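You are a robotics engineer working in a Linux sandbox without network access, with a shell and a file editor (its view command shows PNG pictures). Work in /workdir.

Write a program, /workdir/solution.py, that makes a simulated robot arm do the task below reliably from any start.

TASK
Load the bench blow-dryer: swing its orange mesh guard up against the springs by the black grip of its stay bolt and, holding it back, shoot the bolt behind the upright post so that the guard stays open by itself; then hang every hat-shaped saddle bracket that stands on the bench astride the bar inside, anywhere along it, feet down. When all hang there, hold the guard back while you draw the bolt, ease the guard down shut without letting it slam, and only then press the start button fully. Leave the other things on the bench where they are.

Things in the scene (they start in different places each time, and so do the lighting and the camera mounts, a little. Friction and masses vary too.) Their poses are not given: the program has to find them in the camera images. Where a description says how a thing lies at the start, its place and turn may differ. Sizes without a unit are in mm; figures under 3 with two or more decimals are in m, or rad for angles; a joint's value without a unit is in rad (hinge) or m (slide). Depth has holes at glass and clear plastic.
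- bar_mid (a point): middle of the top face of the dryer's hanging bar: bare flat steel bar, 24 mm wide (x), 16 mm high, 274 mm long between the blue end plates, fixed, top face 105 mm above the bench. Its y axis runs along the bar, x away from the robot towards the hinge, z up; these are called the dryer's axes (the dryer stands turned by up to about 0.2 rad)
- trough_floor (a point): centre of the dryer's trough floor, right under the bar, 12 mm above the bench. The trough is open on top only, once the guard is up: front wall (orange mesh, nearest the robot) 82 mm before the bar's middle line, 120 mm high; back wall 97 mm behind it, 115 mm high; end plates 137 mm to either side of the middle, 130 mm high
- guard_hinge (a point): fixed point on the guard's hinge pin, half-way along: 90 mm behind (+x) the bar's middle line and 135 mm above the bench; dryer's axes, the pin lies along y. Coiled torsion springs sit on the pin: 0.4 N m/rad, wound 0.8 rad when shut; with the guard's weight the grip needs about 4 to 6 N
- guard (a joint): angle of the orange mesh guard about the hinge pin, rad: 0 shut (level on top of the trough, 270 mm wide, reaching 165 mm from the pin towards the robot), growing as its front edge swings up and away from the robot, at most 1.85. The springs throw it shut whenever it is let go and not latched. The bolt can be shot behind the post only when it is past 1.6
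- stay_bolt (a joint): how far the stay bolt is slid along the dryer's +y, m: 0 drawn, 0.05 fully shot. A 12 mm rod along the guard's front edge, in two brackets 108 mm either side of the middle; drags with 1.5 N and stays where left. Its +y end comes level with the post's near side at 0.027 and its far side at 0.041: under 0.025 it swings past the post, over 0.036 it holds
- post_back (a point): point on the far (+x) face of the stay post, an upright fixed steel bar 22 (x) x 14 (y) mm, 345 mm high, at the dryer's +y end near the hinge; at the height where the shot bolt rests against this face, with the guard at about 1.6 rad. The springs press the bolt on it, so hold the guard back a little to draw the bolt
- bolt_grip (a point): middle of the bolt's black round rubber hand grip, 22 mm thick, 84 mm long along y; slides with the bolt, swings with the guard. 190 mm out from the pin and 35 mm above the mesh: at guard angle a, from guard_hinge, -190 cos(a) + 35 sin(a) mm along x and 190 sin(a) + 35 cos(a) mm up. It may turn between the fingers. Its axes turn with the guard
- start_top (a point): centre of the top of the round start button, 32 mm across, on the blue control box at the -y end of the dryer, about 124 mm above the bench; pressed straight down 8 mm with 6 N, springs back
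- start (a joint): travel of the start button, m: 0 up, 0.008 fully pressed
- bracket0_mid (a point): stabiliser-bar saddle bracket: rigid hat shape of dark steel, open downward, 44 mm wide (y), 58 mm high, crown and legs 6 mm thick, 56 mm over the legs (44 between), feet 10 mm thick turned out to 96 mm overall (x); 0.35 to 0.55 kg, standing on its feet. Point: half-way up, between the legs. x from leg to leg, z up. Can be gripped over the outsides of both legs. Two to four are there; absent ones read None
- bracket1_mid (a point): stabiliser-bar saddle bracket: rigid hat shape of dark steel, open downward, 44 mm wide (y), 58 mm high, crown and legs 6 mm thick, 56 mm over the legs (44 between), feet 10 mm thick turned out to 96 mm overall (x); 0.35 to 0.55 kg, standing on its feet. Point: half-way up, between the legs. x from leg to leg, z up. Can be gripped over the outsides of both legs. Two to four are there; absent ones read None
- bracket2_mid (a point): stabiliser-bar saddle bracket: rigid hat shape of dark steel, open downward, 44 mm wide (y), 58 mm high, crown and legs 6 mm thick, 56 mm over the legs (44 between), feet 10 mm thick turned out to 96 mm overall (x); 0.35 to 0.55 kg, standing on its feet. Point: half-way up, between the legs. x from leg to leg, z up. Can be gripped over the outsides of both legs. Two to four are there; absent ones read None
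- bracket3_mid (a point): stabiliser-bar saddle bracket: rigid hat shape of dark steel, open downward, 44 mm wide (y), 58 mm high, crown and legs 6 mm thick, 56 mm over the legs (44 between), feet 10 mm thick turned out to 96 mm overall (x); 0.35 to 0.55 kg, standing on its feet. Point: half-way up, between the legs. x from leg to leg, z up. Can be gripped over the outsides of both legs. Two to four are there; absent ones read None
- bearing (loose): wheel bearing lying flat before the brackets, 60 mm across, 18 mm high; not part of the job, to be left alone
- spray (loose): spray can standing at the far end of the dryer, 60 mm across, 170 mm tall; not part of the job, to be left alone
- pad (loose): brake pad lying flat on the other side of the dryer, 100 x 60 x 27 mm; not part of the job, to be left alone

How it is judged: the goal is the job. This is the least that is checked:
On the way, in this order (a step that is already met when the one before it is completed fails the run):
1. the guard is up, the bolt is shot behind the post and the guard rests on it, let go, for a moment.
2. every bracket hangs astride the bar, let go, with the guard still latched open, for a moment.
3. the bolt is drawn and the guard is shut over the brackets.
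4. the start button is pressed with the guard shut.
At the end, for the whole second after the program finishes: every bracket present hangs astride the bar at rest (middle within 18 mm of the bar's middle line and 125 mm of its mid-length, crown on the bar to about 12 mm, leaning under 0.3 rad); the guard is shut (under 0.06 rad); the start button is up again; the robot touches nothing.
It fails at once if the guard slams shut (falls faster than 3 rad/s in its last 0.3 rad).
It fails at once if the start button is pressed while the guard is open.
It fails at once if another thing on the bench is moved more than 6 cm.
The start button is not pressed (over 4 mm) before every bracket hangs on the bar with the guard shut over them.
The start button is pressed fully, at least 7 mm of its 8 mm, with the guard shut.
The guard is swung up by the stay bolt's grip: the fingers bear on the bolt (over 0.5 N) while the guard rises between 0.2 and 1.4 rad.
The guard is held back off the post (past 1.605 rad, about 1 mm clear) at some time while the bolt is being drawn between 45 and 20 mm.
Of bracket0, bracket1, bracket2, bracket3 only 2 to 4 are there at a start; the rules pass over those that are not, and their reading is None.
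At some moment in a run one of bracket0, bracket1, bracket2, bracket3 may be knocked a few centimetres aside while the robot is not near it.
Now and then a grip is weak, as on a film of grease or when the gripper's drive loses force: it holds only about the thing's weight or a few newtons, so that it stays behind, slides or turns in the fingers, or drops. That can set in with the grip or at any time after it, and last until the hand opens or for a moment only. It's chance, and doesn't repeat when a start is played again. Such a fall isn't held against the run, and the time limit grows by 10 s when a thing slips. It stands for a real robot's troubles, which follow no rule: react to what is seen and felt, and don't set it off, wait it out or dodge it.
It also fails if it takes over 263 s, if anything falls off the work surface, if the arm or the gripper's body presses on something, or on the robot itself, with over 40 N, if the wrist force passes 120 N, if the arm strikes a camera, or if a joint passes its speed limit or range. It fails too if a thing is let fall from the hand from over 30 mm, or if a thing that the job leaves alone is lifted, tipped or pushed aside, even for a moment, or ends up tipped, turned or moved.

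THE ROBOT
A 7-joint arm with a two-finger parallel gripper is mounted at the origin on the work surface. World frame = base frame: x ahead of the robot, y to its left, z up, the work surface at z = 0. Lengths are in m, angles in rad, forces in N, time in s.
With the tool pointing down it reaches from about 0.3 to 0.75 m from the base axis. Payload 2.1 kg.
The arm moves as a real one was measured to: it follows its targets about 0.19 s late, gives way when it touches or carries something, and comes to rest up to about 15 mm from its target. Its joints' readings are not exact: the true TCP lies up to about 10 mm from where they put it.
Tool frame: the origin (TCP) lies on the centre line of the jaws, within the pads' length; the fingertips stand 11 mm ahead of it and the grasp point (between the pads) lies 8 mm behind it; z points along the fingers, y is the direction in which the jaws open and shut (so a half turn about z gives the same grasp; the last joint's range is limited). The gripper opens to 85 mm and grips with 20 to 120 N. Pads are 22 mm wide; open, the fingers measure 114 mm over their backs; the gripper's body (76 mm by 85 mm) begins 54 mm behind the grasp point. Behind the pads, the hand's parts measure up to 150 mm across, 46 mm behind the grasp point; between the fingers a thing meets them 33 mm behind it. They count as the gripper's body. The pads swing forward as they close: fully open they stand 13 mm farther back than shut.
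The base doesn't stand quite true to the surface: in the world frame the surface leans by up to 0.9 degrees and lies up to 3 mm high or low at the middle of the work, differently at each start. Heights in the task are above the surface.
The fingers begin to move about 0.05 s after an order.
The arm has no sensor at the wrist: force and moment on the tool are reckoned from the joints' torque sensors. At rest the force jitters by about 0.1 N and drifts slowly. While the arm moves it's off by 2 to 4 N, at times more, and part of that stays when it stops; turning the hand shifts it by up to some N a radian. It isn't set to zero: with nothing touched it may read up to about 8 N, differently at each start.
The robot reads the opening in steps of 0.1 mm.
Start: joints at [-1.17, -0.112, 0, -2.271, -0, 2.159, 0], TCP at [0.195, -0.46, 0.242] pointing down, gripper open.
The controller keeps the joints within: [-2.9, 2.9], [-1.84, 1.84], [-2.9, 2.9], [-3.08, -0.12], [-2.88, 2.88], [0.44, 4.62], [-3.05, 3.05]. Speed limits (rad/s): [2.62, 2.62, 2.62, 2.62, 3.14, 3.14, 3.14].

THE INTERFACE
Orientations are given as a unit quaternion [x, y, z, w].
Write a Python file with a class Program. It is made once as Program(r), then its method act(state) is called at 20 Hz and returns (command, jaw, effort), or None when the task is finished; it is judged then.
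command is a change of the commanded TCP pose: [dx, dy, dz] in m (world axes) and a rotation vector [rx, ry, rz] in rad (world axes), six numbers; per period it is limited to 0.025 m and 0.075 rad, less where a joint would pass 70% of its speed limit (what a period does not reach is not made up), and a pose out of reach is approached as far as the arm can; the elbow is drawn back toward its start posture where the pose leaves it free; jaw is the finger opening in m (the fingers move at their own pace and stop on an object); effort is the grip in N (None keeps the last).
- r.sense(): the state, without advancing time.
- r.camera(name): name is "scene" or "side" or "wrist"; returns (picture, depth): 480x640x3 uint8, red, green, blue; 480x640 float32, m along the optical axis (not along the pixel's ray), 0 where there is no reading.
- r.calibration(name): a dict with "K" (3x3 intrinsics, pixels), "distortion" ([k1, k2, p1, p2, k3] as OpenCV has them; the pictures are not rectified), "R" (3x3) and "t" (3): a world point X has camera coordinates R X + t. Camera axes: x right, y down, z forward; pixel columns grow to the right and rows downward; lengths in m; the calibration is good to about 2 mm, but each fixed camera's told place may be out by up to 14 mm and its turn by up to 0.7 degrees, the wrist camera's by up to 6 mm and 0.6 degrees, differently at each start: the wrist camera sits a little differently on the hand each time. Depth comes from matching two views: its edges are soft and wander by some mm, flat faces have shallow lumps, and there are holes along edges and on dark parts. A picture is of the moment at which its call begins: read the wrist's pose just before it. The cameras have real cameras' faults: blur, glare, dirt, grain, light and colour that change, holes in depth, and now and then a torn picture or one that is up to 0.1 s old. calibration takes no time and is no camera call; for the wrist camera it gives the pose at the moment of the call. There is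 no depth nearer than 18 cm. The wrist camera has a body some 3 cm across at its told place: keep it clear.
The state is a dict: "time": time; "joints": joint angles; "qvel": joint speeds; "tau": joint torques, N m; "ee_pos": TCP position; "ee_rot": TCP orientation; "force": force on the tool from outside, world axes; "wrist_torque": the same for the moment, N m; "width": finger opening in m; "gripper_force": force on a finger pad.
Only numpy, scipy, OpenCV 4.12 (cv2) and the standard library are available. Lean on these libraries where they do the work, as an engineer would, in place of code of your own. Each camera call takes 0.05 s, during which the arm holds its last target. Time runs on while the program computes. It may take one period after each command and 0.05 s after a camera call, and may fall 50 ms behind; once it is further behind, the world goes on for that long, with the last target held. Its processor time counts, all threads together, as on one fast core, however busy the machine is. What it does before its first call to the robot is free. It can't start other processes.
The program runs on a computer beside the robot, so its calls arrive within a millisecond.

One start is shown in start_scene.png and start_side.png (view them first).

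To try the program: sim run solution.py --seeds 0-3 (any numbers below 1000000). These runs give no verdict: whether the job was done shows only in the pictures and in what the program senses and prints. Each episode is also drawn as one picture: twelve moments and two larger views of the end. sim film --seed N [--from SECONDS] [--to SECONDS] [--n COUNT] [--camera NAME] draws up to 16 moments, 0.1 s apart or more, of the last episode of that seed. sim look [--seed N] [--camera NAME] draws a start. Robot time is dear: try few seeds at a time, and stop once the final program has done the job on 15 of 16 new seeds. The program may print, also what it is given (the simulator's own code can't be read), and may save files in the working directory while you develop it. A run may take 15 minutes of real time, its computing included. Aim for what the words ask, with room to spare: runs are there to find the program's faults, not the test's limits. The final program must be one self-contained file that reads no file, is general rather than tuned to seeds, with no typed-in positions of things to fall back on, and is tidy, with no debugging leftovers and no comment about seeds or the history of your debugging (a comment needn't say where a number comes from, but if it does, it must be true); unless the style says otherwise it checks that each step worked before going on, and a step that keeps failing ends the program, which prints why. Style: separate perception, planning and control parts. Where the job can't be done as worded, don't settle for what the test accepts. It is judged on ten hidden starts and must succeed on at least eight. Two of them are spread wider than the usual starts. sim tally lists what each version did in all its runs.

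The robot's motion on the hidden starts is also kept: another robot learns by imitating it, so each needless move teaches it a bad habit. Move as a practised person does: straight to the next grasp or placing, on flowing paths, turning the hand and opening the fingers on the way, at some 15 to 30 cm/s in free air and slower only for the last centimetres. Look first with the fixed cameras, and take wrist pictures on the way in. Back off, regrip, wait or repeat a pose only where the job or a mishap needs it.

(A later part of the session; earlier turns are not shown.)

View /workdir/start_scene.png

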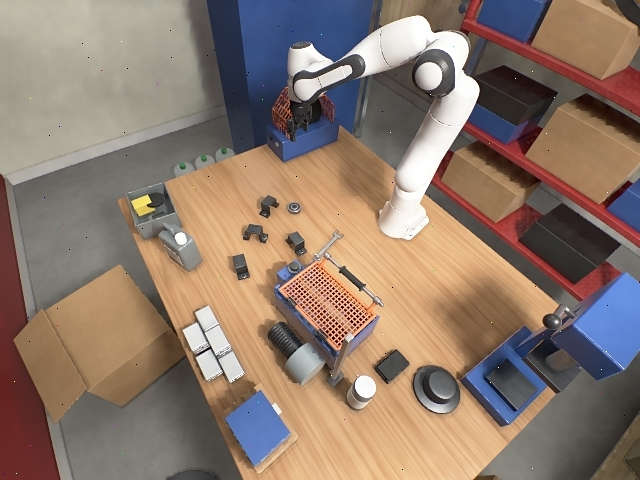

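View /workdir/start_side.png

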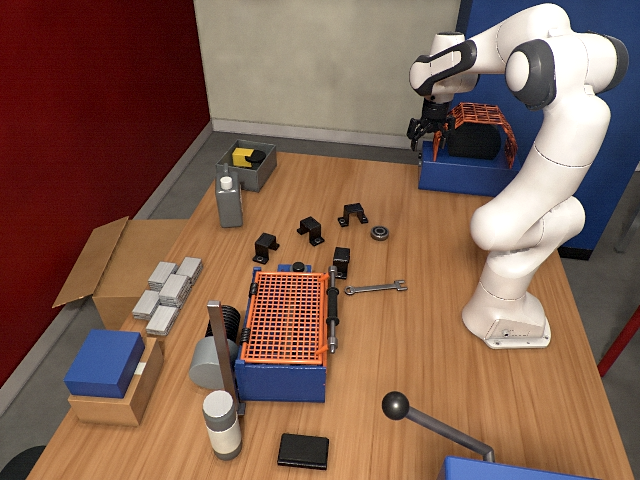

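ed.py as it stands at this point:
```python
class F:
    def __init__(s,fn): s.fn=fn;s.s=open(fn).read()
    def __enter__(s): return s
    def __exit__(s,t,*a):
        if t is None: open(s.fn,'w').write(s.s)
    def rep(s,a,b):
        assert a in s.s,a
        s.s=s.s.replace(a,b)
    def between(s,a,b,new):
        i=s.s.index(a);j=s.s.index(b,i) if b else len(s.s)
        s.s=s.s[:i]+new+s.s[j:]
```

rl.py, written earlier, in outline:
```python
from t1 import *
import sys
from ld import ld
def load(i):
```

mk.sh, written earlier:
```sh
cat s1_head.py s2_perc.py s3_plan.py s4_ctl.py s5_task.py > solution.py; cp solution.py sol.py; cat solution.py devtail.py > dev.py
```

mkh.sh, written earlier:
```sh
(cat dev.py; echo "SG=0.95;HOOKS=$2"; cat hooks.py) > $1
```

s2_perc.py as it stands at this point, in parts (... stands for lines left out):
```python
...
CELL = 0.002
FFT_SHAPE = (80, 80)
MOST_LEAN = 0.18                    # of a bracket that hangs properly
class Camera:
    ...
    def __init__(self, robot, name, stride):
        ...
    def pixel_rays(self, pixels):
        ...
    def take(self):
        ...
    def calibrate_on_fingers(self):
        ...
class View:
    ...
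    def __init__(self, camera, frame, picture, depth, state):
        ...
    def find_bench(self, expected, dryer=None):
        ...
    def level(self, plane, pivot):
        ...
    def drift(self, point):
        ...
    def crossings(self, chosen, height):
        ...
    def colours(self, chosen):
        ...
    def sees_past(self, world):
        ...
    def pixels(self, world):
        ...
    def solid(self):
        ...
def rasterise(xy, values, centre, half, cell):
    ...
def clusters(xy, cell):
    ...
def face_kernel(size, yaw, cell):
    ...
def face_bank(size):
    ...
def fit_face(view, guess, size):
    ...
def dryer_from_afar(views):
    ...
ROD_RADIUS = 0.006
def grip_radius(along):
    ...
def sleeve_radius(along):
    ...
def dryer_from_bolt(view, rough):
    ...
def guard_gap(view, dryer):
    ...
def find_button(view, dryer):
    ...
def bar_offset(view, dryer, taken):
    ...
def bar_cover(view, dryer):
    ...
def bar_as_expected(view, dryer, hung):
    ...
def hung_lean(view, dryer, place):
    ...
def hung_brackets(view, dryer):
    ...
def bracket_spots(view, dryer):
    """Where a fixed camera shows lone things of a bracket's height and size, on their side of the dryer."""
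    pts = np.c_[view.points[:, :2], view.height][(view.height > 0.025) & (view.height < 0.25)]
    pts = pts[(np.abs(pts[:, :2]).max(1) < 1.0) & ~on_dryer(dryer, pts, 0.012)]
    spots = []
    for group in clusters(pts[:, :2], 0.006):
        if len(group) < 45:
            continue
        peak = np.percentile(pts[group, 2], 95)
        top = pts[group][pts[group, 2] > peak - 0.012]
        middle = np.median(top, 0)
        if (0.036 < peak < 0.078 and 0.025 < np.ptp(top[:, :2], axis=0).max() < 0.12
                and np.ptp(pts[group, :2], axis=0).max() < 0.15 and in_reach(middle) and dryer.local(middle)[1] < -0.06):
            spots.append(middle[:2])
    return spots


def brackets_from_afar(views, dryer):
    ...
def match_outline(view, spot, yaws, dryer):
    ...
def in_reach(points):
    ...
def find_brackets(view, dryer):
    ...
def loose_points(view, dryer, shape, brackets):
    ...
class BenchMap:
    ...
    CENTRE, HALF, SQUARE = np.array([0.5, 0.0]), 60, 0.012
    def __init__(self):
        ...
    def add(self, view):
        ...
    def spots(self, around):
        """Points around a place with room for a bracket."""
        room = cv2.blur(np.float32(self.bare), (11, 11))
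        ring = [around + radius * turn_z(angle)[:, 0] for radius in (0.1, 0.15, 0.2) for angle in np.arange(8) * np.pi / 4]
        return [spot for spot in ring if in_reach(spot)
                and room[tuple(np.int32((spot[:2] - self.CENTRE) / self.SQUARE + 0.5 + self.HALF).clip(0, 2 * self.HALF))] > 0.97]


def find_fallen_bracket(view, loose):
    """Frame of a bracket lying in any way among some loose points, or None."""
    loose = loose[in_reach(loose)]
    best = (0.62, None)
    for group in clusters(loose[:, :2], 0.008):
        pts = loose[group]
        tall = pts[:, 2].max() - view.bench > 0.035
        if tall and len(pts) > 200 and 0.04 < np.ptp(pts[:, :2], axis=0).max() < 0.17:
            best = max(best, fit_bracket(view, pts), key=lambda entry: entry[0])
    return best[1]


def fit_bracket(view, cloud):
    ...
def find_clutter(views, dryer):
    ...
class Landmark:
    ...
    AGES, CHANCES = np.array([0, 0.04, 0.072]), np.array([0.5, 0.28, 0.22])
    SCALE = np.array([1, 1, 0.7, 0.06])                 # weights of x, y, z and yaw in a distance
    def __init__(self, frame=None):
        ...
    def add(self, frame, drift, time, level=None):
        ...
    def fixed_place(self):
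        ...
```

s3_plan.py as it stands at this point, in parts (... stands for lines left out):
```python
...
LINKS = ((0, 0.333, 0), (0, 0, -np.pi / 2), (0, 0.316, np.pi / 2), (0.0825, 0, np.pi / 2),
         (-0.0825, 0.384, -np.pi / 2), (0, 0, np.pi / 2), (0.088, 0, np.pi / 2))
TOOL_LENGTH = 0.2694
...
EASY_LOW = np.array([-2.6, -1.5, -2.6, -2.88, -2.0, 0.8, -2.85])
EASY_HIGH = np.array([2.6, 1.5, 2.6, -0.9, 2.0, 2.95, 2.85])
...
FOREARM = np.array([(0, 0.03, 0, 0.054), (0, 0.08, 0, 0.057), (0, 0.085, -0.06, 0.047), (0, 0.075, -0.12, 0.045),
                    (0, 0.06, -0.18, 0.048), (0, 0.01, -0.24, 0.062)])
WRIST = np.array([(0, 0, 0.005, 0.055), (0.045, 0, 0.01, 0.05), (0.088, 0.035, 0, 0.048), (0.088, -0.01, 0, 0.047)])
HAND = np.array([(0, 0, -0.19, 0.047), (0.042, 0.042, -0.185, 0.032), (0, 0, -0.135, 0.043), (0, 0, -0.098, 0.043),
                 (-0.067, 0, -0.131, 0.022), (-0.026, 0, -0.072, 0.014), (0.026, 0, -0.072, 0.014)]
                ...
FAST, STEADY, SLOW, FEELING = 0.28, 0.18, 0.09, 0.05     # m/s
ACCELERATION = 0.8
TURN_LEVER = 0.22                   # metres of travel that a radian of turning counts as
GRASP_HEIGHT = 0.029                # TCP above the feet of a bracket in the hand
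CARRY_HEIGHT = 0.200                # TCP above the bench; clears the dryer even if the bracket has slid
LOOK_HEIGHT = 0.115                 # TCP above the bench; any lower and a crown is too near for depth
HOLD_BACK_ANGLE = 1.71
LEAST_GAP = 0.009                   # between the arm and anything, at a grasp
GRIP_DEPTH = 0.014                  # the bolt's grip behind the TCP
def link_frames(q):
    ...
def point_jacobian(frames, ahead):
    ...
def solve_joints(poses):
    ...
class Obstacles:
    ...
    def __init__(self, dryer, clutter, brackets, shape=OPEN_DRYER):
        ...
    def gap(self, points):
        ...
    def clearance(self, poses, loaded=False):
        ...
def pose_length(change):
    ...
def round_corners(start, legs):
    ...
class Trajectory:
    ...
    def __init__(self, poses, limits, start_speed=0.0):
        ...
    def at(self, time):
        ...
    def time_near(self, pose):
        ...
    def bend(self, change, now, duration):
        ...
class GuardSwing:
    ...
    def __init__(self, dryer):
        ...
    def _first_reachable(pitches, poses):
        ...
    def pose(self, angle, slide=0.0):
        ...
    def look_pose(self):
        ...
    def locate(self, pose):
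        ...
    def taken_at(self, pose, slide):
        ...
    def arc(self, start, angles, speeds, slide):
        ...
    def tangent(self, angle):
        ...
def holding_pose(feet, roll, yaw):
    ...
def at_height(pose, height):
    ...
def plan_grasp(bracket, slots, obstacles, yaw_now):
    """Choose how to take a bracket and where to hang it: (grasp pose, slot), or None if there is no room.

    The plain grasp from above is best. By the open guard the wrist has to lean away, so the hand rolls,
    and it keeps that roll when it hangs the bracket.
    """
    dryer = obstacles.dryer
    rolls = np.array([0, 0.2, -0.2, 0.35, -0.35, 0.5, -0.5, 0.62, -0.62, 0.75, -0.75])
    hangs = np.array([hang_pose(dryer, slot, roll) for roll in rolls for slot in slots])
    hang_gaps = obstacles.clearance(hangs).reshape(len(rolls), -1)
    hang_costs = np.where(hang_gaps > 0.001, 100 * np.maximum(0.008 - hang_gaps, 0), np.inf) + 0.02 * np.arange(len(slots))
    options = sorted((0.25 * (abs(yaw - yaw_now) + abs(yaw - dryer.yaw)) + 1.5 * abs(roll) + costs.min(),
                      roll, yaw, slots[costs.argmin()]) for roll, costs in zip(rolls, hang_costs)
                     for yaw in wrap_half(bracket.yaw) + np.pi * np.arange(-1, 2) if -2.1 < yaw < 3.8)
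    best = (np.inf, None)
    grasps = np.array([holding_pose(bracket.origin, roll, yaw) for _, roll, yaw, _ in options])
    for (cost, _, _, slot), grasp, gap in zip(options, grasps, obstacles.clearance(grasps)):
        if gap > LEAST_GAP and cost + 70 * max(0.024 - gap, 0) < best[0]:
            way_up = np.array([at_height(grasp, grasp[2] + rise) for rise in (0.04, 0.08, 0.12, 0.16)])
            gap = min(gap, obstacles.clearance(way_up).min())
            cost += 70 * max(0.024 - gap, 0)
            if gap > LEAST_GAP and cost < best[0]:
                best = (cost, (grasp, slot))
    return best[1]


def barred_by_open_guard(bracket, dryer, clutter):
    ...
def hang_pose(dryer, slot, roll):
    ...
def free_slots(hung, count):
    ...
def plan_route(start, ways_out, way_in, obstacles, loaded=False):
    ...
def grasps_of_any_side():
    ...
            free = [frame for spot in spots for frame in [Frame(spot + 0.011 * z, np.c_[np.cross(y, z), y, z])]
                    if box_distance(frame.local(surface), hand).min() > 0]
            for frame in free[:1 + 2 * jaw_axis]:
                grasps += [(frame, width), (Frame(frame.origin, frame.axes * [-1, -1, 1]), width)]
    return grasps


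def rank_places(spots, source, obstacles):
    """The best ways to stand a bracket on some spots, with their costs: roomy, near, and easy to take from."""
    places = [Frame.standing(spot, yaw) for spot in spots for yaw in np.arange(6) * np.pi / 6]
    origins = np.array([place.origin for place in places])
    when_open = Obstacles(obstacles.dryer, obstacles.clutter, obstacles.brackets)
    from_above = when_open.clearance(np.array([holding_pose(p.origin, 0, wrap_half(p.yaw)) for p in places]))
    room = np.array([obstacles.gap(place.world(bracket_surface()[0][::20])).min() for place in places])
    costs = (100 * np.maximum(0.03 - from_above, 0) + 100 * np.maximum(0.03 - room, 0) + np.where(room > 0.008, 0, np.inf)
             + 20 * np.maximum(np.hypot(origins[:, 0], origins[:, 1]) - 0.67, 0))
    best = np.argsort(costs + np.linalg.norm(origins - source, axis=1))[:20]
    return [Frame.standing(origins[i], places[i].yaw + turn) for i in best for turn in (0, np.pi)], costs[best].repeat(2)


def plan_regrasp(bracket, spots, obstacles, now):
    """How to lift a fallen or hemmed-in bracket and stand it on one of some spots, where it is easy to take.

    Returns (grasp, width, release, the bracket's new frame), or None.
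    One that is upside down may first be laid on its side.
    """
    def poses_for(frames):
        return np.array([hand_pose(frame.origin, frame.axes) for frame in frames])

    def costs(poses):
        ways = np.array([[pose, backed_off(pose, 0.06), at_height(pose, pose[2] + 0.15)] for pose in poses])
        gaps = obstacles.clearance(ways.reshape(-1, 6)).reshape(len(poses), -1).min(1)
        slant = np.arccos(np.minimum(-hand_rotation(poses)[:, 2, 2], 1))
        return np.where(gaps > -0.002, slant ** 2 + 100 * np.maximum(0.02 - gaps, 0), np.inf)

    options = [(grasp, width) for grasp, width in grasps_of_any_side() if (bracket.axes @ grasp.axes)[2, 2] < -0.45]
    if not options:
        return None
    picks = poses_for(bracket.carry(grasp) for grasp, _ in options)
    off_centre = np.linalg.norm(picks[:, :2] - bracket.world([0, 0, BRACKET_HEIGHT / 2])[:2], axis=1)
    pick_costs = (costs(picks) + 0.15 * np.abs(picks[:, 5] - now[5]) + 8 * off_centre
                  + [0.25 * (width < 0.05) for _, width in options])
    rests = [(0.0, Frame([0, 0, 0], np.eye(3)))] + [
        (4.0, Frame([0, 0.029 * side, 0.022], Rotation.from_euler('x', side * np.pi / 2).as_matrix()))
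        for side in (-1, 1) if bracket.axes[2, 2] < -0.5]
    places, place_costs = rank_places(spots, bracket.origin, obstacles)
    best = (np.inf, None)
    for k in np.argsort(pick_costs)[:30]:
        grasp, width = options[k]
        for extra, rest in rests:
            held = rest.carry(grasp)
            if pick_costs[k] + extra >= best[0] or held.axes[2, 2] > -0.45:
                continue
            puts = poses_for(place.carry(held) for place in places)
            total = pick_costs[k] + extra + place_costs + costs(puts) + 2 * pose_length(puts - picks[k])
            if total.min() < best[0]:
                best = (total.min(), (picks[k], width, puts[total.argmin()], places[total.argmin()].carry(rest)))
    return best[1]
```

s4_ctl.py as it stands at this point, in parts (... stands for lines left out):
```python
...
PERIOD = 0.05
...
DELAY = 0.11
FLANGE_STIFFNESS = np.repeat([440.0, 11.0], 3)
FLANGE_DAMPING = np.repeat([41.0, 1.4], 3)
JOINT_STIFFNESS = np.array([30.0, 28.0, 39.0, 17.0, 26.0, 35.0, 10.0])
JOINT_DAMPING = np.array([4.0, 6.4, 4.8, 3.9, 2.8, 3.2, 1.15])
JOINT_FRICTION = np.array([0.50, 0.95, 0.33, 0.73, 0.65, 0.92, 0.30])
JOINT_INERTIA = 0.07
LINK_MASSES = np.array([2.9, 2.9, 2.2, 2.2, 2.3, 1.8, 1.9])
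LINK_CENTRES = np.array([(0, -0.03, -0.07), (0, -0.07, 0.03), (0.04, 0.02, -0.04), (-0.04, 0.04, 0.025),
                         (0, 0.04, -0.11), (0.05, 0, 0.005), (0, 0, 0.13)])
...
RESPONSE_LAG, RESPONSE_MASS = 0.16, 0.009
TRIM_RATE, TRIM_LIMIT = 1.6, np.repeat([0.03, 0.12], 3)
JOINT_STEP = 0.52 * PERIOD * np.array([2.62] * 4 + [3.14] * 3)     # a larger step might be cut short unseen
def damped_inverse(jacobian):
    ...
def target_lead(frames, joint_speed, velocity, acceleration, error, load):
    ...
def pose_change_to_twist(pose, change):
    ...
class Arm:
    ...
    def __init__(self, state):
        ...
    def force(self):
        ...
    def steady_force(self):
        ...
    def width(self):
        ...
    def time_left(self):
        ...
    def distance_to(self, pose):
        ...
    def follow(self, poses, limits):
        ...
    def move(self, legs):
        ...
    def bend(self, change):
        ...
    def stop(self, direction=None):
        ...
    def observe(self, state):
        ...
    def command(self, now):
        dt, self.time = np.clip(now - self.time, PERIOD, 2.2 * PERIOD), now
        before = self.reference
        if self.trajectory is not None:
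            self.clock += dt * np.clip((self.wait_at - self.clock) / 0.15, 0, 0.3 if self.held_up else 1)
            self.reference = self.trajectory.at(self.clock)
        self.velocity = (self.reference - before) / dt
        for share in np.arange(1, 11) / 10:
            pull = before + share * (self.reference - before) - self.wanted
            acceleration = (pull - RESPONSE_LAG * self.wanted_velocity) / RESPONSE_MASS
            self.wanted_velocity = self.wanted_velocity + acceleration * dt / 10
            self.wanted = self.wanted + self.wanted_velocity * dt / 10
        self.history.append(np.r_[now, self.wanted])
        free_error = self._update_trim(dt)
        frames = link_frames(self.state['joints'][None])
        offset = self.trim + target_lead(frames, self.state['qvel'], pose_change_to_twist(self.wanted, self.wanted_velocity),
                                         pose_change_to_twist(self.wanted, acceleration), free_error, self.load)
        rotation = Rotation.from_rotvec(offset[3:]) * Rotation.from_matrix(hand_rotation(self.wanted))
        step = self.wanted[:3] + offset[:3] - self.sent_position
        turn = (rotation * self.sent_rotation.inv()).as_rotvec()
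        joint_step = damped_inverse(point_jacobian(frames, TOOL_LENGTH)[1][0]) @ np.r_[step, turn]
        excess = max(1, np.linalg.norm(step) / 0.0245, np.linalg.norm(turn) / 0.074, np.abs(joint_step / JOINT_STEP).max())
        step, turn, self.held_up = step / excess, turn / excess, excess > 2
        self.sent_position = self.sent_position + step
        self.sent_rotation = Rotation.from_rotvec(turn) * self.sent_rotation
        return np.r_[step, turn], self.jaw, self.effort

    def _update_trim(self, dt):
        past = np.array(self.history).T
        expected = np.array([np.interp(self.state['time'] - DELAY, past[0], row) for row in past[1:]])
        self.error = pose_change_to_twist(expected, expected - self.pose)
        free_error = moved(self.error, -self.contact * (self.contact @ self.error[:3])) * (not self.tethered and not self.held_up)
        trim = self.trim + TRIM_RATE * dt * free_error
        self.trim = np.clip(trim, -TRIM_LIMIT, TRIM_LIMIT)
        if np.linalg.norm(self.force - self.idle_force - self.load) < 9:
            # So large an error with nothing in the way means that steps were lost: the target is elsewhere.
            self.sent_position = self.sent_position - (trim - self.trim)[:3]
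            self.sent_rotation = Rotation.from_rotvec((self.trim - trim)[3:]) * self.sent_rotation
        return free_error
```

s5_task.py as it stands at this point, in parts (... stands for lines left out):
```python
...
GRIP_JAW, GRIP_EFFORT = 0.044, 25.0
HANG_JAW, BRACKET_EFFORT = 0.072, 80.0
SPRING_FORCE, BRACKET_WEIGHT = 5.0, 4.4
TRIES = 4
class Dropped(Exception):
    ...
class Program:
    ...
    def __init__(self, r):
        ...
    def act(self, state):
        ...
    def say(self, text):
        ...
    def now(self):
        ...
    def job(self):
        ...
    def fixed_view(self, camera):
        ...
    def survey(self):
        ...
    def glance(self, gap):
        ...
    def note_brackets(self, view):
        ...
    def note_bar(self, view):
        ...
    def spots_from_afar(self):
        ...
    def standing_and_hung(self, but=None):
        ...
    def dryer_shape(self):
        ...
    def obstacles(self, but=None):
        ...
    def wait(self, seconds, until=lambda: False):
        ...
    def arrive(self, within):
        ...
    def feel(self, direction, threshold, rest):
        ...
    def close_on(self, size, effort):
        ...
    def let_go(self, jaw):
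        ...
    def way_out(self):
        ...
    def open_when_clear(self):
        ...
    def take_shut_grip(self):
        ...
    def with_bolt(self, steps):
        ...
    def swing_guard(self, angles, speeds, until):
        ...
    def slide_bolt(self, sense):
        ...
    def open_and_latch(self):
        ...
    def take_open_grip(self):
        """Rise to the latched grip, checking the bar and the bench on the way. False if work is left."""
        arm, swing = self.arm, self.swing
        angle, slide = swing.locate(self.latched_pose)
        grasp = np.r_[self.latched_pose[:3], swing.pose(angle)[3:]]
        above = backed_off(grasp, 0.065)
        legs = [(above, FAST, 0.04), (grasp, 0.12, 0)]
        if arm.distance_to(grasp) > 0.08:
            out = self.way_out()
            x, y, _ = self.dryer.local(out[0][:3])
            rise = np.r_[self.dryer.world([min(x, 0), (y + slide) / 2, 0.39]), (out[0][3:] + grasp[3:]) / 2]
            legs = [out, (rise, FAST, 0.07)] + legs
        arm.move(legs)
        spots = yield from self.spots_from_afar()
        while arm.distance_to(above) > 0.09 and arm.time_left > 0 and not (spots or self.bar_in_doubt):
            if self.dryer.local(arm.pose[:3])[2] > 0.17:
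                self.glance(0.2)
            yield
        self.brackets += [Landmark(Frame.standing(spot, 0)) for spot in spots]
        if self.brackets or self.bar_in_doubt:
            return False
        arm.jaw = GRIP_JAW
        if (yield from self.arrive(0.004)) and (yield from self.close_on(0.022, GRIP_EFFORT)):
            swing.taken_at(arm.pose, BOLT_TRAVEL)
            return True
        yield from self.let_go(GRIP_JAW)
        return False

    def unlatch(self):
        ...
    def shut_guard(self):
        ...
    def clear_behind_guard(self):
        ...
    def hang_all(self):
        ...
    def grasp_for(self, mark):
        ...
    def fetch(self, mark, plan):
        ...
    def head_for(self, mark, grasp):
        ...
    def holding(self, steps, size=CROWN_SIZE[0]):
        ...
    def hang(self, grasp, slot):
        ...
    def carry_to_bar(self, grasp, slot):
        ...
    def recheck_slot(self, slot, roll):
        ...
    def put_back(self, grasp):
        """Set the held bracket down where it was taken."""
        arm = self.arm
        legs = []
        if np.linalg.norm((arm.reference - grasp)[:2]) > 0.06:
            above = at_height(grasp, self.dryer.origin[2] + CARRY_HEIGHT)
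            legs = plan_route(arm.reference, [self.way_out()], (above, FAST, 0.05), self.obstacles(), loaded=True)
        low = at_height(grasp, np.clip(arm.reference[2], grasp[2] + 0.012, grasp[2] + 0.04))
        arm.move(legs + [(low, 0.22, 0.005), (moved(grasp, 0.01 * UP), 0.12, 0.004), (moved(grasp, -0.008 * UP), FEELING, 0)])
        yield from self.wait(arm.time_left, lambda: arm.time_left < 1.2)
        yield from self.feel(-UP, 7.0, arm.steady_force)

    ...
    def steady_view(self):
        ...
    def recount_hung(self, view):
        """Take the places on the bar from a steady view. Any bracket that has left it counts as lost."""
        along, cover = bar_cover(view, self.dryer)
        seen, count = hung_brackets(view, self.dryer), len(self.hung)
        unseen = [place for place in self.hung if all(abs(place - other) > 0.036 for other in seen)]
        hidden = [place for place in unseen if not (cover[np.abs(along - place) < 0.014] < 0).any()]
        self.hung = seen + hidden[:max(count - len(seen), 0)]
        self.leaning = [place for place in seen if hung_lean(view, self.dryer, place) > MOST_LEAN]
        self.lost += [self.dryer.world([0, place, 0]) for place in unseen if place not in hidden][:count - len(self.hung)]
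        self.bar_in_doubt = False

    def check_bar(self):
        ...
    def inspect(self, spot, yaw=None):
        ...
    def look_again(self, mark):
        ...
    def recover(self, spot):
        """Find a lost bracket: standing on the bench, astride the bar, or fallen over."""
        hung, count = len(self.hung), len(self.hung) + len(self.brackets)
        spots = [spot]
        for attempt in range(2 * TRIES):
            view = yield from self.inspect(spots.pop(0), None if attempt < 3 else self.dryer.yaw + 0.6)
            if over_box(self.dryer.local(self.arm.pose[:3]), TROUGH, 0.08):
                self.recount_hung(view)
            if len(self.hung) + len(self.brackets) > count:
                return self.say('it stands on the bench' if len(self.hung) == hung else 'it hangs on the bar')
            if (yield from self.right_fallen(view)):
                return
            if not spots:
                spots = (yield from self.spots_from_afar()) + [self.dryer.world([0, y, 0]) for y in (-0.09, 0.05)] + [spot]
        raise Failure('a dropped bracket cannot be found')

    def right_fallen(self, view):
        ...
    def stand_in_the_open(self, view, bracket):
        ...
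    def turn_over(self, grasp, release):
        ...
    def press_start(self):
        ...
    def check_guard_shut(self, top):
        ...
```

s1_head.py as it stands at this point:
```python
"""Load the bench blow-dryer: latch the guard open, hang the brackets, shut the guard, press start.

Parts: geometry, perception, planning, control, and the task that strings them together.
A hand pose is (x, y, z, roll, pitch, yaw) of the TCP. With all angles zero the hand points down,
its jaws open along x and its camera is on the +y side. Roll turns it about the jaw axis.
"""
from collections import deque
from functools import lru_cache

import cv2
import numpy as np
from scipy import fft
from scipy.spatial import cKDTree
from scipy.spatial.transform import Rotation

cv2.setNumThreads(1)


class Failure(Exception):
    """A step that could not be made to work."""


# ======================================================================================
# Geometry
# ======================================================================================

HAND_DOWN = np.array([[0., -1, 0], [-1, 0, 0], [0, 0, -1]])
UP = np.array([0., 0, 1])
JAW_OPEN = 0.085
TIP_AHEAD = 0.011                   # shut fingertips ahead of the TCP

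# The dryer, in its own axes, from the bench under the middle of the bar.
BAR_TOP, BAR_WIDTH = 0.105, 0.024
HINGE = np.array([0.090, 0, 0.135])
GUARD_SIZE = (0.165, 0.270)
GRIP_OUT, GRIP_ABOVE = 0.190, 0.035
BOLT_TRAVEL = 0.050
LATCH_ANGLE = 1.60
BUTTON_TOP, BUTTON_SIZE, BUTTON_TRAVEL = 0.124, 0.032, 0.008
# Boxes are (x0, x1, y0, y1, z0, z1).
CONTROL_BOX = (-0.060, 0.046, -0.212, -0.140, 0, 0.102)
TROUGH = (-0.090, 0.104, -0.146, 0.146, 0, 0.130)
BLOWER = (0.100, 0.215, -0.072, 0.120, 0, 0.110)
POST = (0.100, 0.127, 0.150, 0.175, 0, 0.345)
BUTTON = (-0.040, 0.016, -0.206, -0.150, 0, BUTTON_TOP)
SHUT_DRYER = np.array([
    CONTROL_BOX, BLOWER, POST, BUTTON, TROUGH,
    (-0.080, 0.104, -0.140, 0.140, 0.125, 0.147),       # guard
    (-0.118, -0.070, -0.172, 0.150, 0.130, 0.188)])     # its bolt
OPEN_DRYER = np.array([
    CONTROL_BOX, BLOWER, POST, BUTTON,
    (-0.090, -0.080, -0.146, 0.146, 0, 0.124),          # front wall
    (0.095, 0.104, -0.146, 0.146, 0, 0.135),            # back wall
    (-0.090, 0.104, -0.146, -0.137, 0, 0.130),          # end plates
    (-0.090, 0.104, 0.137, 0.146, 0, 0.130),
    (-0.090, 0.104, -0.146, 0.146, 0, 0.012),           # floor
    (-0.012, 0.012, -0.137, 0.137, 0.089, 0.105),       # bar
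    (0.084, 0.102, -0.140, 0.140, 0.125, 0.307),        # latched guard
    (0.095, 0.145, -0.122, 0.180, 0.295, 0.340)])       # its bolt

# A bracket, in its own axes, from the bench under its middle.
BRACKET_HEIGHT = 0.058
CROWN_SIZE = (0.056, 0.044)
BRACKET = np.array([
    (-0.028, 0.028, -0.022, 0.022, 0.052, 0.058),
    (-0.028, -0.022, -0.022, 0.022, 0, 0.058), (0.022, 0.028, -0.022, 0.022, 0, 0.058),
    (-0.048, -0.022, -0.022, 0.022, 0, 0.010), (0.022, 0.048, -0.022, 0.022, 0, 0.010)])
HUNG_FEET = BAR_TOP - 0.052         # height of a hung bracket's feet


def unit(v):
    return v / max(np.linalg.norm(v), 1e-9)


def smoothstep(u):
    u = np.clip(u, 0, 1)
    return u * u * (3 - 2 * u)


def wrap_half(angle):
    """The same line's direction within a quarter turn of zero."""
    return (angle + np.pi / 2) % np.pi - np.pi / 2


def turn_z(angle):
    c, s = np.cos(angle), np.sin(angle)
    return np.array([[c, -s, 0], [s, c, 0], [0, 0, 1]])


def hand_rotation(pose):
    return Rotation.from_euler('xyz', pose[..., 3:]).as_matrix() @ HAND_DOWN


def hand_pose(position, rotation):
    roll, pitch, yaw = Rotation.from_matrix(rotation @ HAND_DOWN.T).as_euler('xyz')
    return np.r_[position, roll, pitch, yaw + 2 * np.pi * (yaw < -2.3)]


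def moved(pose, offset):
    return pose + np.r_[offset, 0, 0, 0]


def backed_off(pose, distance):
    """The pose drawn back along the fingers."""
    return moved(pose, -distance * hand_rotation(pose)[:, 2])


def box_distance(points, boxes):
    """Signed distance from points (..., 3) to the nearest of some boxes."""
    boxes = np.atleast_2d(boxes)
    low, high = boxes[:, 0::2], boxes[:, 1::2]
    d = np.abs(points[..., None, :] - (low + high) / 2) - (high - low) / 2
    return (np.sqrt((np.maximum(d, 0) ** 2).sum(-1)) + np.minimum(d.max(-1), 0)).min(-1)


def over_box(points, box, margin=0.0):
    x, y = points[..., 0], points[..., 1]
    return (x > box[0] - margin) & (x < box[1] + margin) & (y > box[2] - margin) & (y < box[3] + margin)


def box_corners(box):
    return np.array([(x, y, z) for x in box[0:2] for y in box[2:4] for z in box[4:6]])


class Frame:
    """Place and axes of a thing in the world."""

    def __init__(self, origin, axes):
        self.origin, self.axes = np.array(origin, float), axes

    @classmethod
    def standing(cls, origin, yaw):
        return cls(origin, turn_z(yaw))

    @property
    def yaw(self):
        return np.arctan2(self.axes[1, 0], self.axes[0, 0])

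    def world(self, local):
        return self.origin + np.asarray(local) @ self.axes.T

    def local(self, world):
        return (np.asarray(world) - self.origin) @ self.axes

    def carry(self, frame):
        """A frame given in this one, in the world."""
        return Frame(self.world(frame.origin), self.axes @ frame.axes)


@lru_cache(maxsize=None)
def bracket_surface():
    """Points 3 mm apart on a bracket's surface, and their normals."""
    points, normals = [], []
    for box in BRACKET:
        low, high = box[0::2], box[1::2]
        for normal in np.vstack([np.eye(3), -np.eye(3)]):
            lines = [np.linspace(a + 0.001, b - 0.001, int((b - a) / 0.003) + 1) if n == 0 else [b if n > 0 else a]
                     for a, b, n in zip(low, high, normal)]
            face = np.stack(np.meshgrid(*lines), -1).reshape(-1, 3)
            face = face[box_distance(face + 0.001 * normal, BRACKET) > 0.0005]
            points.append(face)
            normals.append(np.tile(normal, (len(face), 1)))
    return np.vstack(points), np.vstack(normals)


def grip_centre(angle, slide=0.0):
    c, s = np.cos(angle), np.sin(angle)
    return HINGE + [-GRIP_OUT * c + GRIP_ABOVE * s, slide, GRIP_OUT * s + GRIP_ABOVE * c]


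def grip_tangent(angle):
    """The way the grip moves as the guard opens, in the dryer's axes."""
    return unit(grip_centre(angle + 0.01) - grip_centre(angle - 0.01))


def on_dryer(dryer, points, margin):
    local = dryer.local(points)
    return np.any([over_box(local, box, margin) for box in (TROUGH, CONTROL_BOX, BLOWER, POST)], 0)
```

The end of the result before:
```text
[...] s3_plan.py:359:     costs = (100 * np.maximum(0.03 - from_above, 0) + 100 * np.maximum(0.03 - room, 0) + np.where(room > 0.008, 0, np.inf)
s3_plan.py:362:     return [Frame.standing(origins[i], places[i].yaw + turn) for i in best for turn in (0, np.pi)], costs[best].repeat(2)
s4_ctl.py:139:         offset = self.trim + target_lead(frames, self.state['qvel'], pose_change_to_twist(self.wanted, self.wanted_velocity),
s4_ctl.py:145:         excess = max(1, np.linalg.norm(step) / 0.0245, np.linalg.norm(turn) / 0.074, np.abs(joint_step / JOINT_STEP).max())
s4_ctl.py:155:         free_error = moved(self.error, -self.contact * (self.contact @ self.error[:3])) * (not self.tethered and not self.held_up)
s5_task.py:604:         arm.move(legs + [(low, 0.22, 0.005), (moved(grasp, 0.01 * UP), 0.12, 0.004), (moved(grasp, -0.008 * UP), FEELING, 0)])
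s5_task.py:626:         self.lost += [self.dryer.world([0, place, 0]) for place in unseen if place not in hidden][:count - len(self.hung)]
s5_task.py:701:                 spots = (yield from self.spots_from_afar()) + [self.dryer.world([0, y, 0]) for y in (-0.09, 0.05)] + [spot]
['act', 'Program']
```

```bash
cd /workdir && python3 - <<'E'
from ed import F
with F('s2_perc.py') as f:
    f.rep('''        if (0.036 < peak < 0.078 and 0.025 < np.ptp(top[:, :2], axis=0).max() < 0.12
                and np.ptp(pts[group, :2], axis=0).max() < 0.15 and in_reach(middle) and dryer.local(middle)[1] < -0.06):
''','''        small = 0.025 < np.ptp(top[:, :2], axis=0).max() < 0.12 and np.ptp(pts[group, :2], axis=0).max() < 0.15
        if small and 0.036 < peak < 0.078 and in_reach(middle) and dryer.local(middle)[1] < -0.06:
''')
    f.between('        ring = [around + radius','def find_fallen_bracket','''        ring = np.array([around + radius * turn_z(angle)[:, 0]
                         for radius in (0.1, 0.15, 0.2) for angle in np.arange(8) * np.pi / 4])
        squares = np.int32((ring[:, :2] - self.CENTRE) / self.SQUARE + 0.5 + self.HALF).clip(0, 2 * self.HALF)
        return list(ring[in_reach(ring) & (room[tuple(squares.T)] > 0.97)])


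''')
with F('s3_plan.py') as f:
    f.rep("np.inf) + 0.02 * np.arange(len(slots))","np.inf)\n    hang_costs += 0.02 * np.arange(len(slots))")
    f.rep('''    costs = (100 * np.maximum(0.03 - from_above, 0) + 100 * np.maximum(0.03 - room, 0) + np.where(room > 0.008, 0, np.inf)
             + 20 * np.maximum(np.hypot(origins[:, 0], origins[:, 1]) - 0.67, 0))
''','''    costs = (100 * np.maximum(0.03 - from_above, 0) + 100 * np.maximum(0.03 - room, 0)
             + 20 * np.maximum(np.hypot(origins[:, 0], origins[:, 1]) - 0.67, 0) + np.where(room > 0.008, 0, np.inf))
''')
    f.rep('''    return [Frame.standing(origins[i], places[i].yaw + turn) for i in best for turn in (0, np.pi)], costs[best].repeat(2)''','''    either_way = [Frame.standing(origins[i], places[i].yaw + turn) for i in best for turn in (0, np.pi)]
    return either_way, costs[best].repeat(2)''')
with F('s4_ctl.py') as f:
    f.between("        offset = self.trim + target_lead(","        rotation = Rotation.from_rotvec(offset","""        motion = [pose_change_to_twist(self.wanted, rate) for rate in (self.wanted_velocity, acceleration)]
        offset = self.trim + target_lead(frames, self.state['qvel'], *motion, free_error, self.load)
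""")
    f.rep("np.linalg.norm(turn) / 0.074, np.abs(","np.linalg.norm(turn) / 0.074,\n                     np.abs(")
    f.rep('''        free_error = moved(self.error, -self.contact * (self.contact @ self.error[:3])) * (not self.tethered and not self.held_up)
''','''        if self.tethered or self.held_up:
            return np.zeros(6)
        free_error = moved(self.error, -self.contact * (self.contact @ self.error[:3]))
''')
with F('s5_task.py') as f:
    f.rep("0.12, 0.004), (moved(grasp, -0.008 * UP)","0.12, 0.004),\n                         (moved(grasp, -0.008 * UP)")
    f.rep('''        self.lost += [self.dryer.world([0, place, 0]) for place in unseen if place not in hidden][:count - len(self.hung)]
''','''        gone = [place for place in unseen if place not in hidden][:max(count - len(self.hung), 0)]
        self.lost += [self.dryer.world([0, place, 0]) for place in gone]
''')
    f.rep('''                spots = (yield from self.spots_from_afar()) + [self.dryer.world([0, y, 0]) for y in (-0.09, 0.05)] + [spot]
''','''                spots = yield from self.spots_from_afar()
                spots += [self.dryer.world([0, y, 0]) for y in (-0.09, 0.05)] + [spot]
''')
E
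sh mk.sh
cat > hooks2.py <<'E'

_hl=hung_lean;_hp=hang_pose;ST=dict(lean=0,off=0)
def hung_lean(*a): return .3 if ST['lean'] else _hl(*a)
def hang_pose(d,s,r): return moved(_hp(d,s,r),-ST['off']*d.axes[:,0])
class Program(Program):
    n=k=0
    def carry_to_bar(s,g,slot):
        s.n+=1;ST['off']=.028*(s.n==1)
        o=yield from super().carry_to_bar(g,slot);ST['off']=0;ST['lean']=s.n==3;return o
    def recount_hung(s,v): super().recount_hung(v);ST['lean']=0
    def swing_guard(s,*a):
        s.k+=1
        if s.k==1:
            s.arm.jaw=.04;yield from s.wait(.3);s.arm.move([(backed_off(s.arm.reference,.04),STEADY,0)]);yield from s.wait(.6);s.arm.jaw=0;yield from s.wait(.5)
        yield from super().swing_guard(*a)
E
cat dev.py hooks2.py > h1.py; sh mkh.sh h2.py "{1:'drop1.65',2:'drop2.0'}"
(sim run h1.py --seeds 104 > o1.txt & sim run h2.py --seeds 103 > o2.txt; wait); cat o1.txt o2.txt
```

```text
seed 104: ran (49.88 s, 0.13 s of it while the program computed)
  peaks (forces smoothed over 0.04 s; joint_speed as a share of its limit): {'wrist_N': 33.28, 'joint_speed': 0.5}
  printed:
    log 41
      0.1 s  found the dryer and 2 brackets
      4.4 s  holding the bolt, slid by 9 mm
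      5.8 s  the bolt's grip slid out of the fingers
      9.1 s  holding the bolt, slid by 8 mm
     13.1 s  the guard rests on the post at 1.59 rad
     20.2 s  the bracket did not go down over the bar
     23.5 s  bracket 1 hangs on the bar
     30.4 s  bracket 2 hangs on the bar
     31.2 s  the brackets on the bar are not as they were left
     32.6 s  a hung bracket leans: seating it afresh
     42.1 s  the bolt is drawn
     45.0 s  the guard is down at -0.01 rad
     48.6 s  pressed the start button by about 9 mm
     48.6 s  done, with 2 brackets hung
seed 104 drawn, picture: /workdir/pics/film_77_104.png
1 run
seed 103: ran (21.82 s, 1.22 s of it while the program computed)
  peaks (forces smoothed over 0.04 s; joint_speed as a share of its limit): {'wrist_N': 15.27, 'joint_speed': 0.44}
  printed:
    log 42
      0.0 s  found the dryer and 3 brackets
      4.2 s  holding the bolt, slid by 6 mm
      8.5 s  the guard rests on the post at 1.57 rad
     12.7 s  HOOK drop1.65
     14.9 s  the bracket slid out of the fingers
     20.0 s  a bracket lies 3.1 rad off upright
     20.0 s  stopped: a fallen bracket cannot be grasped where it lies
seed 103 drawn, picture: /workdir/pics/film_76_103.png
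1 run
```

```bash
cd /workdir && python3 rl.py 42 14 22 | cut -c1-150; python3 - <<'E'
from rl import *
d,D,V=load(42);v=V[-1]
b=find_fallen_bracket(v,loose_points(v,D,OPEN_DRYER,[]));print(D.local(b.origin),b.axes,D.yaw,D.origin,[D.local(o) for o,_,_ in d['log'][-1][9]])
E
```

View /workdir/pics/b.png

```text
14.42 [  -0. -214.  193.] bolt None btn [ -10. -170.  126.] bar [4.4 0.  1.3] [] []
14.62 [  -1. -180.  204.] bolt None btn [ -11. -175.  124.] bar [ 1.   0.  -0.1] [] []
14.82 [   1. -140.  208.] bolt None btn [ -11. -174.  124.] bar [ 1.2  0.  -0.1] [] []
16.37 [   1. -156.  322.] bolt None btn [ -12. -176.  125.] bar [-0.2  0.   0.2] [] []
16.52 [   1. -156.  322.] bolt None btn [ -12. -175.  124.] bar [-0.  0.  0.] [] []
18.37 [  -2. -368.  208.] bolt None btn None bar None [array([-210., -390.,    1.,  -29.]), array([ -96., -419.,    1.,  123.])] []
18.52 [  -2. -368.  208.] bolt None btn None bar None [array([-210., -390.,    1.,  -27.]), array([ -96., -419.,    1.,  123.])] []
19.84 [   0. -408.  210.] bolt None btn None bar None [array([-209., -392.,    0.,  -27.]), array([ -97., -422.,    1.,  123.])] []
19.99 [   1. -408.  210.] bolt None btn None bar None [array([-210., -391.,    1.,  -31.]), array([ -97., -420.,    1.,  123.])] []
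[-0.0968 -0.4209  0.001 ] [[-0.3376  0.9413  0.0073]
 [-0.9413 -0.3376 -0.0065]
 [-0.0036 -0.009   1.    ]] 0.13666846702502744 [0.5675 0.0833 0.0031] [array([-0.2101, -0.3908,  0.001 ]), array([-0.0966, -0.4206,  0.0012])]
```

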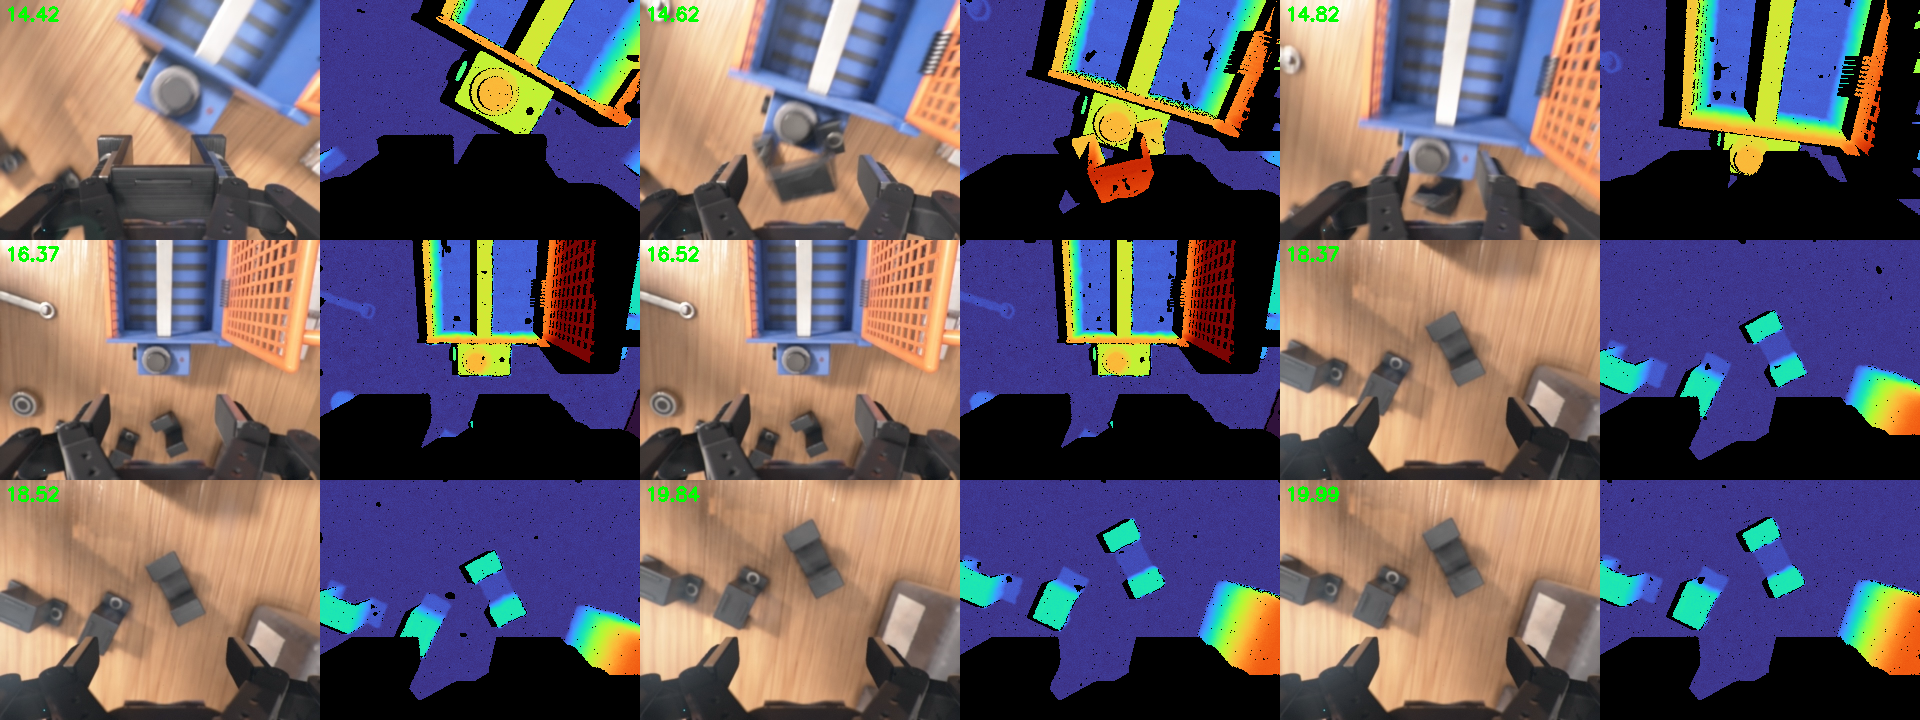

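```bash
cd /workdir && python3 - <<'E'
from ed import F
with F('s3_plan.py') as f:
    f.between("    rests = [(0.0, Frame(","    places, place_costs = rank","""    rests = [(0.0, resting('x', 0))]
    if bracket.axes[2, 2] < -0.2:
        rests += [(4.0, resting('x', side * np.pi / 2)) for side in (-1, 1)]
    if bracket.axes[2, 2] < -0.7:
        rests += [(4.5, resting('y', side * ON_END)) for side in (-1, 1)]
""")
    f.rep("One that is upside down may first be laid on its side.","One that is upside down may first be laid on its side or its end.")
    f.rep('''def rank_places(''','''def resting(axis, angle):
    """Frame of a bracket that is turned about an axis and lies on the bench with its middle over the origin."""
    axes = Rotation.from_euler(axis, angle).as_matrix()
    middle = axes[:, 2] * BRACKET_HEIGHT / 2
    return Frame([-middle[0], -middle[1], -min((box_corners(box) @ axes[2]).min() for box in BRACKET)], axes)


def rank_places(''')
with F('s1_head.py') as f:
    f.rep("HUNG_FEET =","ON_END = np.pi / 2 + np.arctan2(0.020, 0.048)       # its tilt when it lies on a foot's tip and the crown's edge\nHUNG_FEET =")
E
sh mk.sh; cat > ud.py <<'E'
from rl import *
d,D,V=load(42);v=V[-1];K=[Frame.standing(o,y) for o,y,_ in d['log'][-1][9]]
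b=find_fallen_bracket(v,loose_points(v,D,OPEN_DRYER,K));print(D.local(b.origin),b.axes[2])
C=find_clutter([x for x in V[:3] if x.n!='wrist'],D);M=BenchMap()
for x in V:
    if x.n=='wrist':M.add(x)
o=loose_points(v,D,OPEN_DRYER,K+[b]);o=o[box_distance(b.local(o),BRACKET)>.015][::4]
ob=Obstacles(D,cKDTree(np.vstack([C,o])),K)
def chain(b,show=True):
    for k in range(3):
        under=np.r_[b.world([0,0,.029])[:2],0.003];sp=[under]+M.spots(under)+[D.world([0,-.35,0])]
        r=plan_regrasp(b,[s for s in sp if not on_dryer(D,s,.03)],ob,np.r_[under,0,0,0])
        if r is None:return 'fail%d'%k
        if show:print(len(sp),r[0].round(2),r[1],r[2].round(2),r[3].axes[2].round(2))
        b=r[3]
        if b.axes[2,2]>.9:return 'ok%d'%k
print(chain(b))
ob=Obstacles(D,cKDTree(C),[]);rng=np.random.default_rng(1)
for nm,R in (('up',resting('x',np.pi)),('end',resting('y',ON_END)),('side',resting('x',np.pi/2))):
    print(nm,[chain(Frame.standing(D.world([rng.uniform(-.15,.08),rng.uniform(-.5,-.28),0]),rng.uniform(0,6.3)).carry(R),False) for _ in range(14)])
E
python3 ud.py
```

```text
Traceback (most recent call last):
  File "/workdir/ud.py", line 3, in <module>
    b=find_fallen_bracket(v,loose_points(v,D,OPEN_DRYER,K));print(D.local(b.origin),b.axes[2])
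                                                                          ^^^^^^^^
AttributeError: 'NoneType' object has no attribute 'origin'
```

```bash
cd /workdir && python3 - <<'E'
from ed import F
with F('s2_perc.py') as f:
    f.rep('''    for group in clusters(loose[:, :2], 0.008):
        pts = loose[group]
''','''    groups = clusters(loose[:, :2], 0.008)
    # Upside down, a bracket shows as two separate feet.
    groups += [group for group in clusters(loose[:, :2], 0.03) if len(group) not in map(len, groups)]
    for group in groups:
        pts = loose[group]
''')
with F('ud.py') as f:
    f.rep("b=find_fallen","""for w in V[-4:]:
    L=loose_points(w,D,OPEN_DRYER,K)
    print([[(len(g),round(fit_bracket(w,L[g])[0],2)) for g in clusters(L[:,:2],c) if len(g)>200] for c in (.008,.03)])
b=find_fallen""")
E
sh mk.sh; python3 ud.py
```

```text
[[(574, np.float64(-0.17)), (708, np.float64(0.34)), (3608, np.float64(0.48))], [(1282, np.float64(0.93)), (3608, np.float64(0.48))]]
[[(568, np.float64(-0.1)), (733, np.float64(0.31)), (3590, np.float64(0.5))], [(1302, np.float64(0.91)), (3590, np.float64(0.5))]]
[[(610, np.float64(-0.12)), (700, np.float64(0.05)), (5458, np.float64(0.45))], [(1311, np.float64(0.92)), (5458, np.float64(0.45))]]
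[[(624, np.float64(-0.08)), (696, np.float64(0.03)), (5508, np.float64(0.44))], [(1320, np.float64(0.89)), (5512, np.float64(0.43))]]
[ 0.0142 -0.3569  0.059 ] [-0.0021  0.0059 -1.    ]
5 [ 0.62 -0.25  0.04  0.53  0.01  3.73] 0.044 [ 0.62 -0.26  0.07 -0.65  0.    3.14] [ 0.92  0.   -0.38]
fail1
up ['ok1', 'fail1', 'ok1', 'fail1', 'fail1', 'fail1', 'ok1', 'fail1', 'ok1', 'ok1', 'ok1', 'fail1', 'fail1', 'ok1']
end ['fail0', 'fail0', 'ok0', 'fail0', 'fail0', 'fail0', 'ok0', 'fail0', 'ok0', 'ok0', 'ok0', 'ok0', 'ok0', 'fail0']
side ['ok0', 'ok0', 'ok0', 'ok0', 'ok0', 'ok0', 'ok0', 'fail0', 'fail0', 'ok0', 'fail0', 'ok0', 'fail0', 'ok0']
```

```bash
cd /workdir && cat > ud2.py <<'E'
exec(open('ud.py').read().split("print(chain(b))")[0].replace("for w in V[-4:]","for w in []"))
ob=Obstacles(D,cKDTree(C),[])
for xy in ([.4,-.3],[.55,-.3]):
  for nm,R in (('end',resting('y',ON_END)),('side',resting('x',np.pi/2))):
    out=[]
    for a in np.arange(8)*np.pi/4:
        cr=np.arctan2(R.axes[1,2],R.axes[0,2]);f=Frame.standing([*xy,.003],a-cr+np.arctan2(xy[1],xy[0])).carry(R)
        out.append(chain(f,False))
    print(xy,nm,out)
E
python3 ud2.py
```

```text
[ 0.0142 -0.3569  0.059 ] [-0.0021  0.0059 -1.    ]
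[0.4, -0.3] end ['ok0', 'ok0', 'ok0', 'ok0', 'fail0', 'ok0', 'ok0', 'ok0']
[0.4, -0.3] side ['ok0', 'ok0', 'ok0', 'ok0', 'fail0', 'ok0', 'ok0', 'ok0']
[0.55, -0.3] end ['fail0', 'fail0', 'fail0', 'ok0', 'fail0', 'ok0', 'ok0', 'fail0']
[0.55, -0.3] side ['fail0', 'ok0', 'ok0', 'ok0', 'fail0', 'ok0', 'ok0', 'ok0']
```

```bash
cd /workdir && python3 - <<'E'
from ed import F
with F('s3_plan.py') as f:
    f.between("    if bracket.axes[2, 2] < -0.2:","    places, place_costs = rank","""    if bracket.axes[2, 2] < 0.5:
        rests += [(8.0, resting(axis, side * tilt)) for axis, tilt in (('x', np.pi / 2), ('y', ON_END)) for side in (-1, 1)]
""".replace("(('x', np.pi / 2), ('y', ON_END)) for","(('x', np.pi / 2), ('y', ON_END))\n                  for"))
    f.rep("One that is upside down may first be laid on its side or its end.","One that cannot be stood up in one move is first laid on its side or its end.")
    f.rep('''            if total.min() < best[0]:
''','''            if extra:
                total += [awkwardness(place.carry(rest)) for place in places]
            if total.min() < best[0]:
''')
    f.rep('''def rank_places(''','''def awkwardness(lying):
    """How hard a lying bracket is to stand up: easiest near the base, with its crown facing sideways and back."""
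    radial = lying.origin[:2]
    return 5 * abs(unit(lying.axes[:2, 2]) @ unit(radial) + 0.35) + 8 * max(np.linalg.norm(radial) - 0.5, 0)


def rank_places(''')
E
sh mk.sh; python3 ud.py | tail -7; sh mkh.sh h2.py "{1:'drop1.65'}"; sim run h2.py --seeds 103
```

```text
5 [ 0.62 -0.25  0.04  0.53  0.01  3.73] 0.044 [ 0.62 -0.26  0.07 -0.65  0.    3.14] [ 0.92  0.   -0.38]
5 [ 0.62 -0.27  0.06  0.13  0.   -0.  ] 0.044 [ 0.62 -0.27  0.06  0.13  0.   -0.  ] [ 0.92  0.   -0.38]
5 [ 0.62 -0.27  0.06  0.13  0.   -0.  ] 0.044 [ 0.62 -0.27  0.06  0.13  0.   -0.  ] [ 0.92  0.   -0.38]
None
up ['ok1', None, 'ok1', 'ok1', None, 'ok1', 'ok1', 'ok1', 'ok2', 'ok1', None, None, 'ok2', None]
end ['ok1', 'ok1', 'ok0', 'ok1', 'ok1', 'ok1', 'ok0', 'ok2', 'ok0', 'ok0', 'ok0', 'ok0', 'ok0', 'ok1']
side ['ok0', 'ok0', 'ok0', 'ok0', 'ok0', 'ok0', 'ok0', 'ok1', 'ok1', 'ok0', 'ok1', 'ok0', 'ok1', 'ok0']
seed 103: ran (58.43 s, 0.97 s of it while the program computed)
  peaks (forces smoothed over 0.04 s; joint_speed as a share of its limit): {'wrist_N': 20.57, 'joint_speed': 0.56}
  printed:
    log 43
      0.1 s  found the dryer and 3 brackets
      4.2 s  holding the bolt, slid by 7 mm
      8.5 s  the guard rests on the post at 1.58 rad
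     12.7 s  HOOK drop1.65
     14.9 s  the bracket slid out of the fingers
     16.5 s  a bracket lies 0.3 rad off upright
     30.6 s  bracket 1 hangs on the bar
     38.0 s  bracket 2 hangs on the bar
     45.7 s  bracket 3 hangs on the bar
     50.7 s  the bolt is drawn
     53.6 s  the guard is down at -0.00 rad
     57.1 s  pressed the start button by about 7 mm
     57.1 s  done, with 3 brackets hung
seed 103 drawn, picture: /workdir/pics/film_78_103.png
1 run
```

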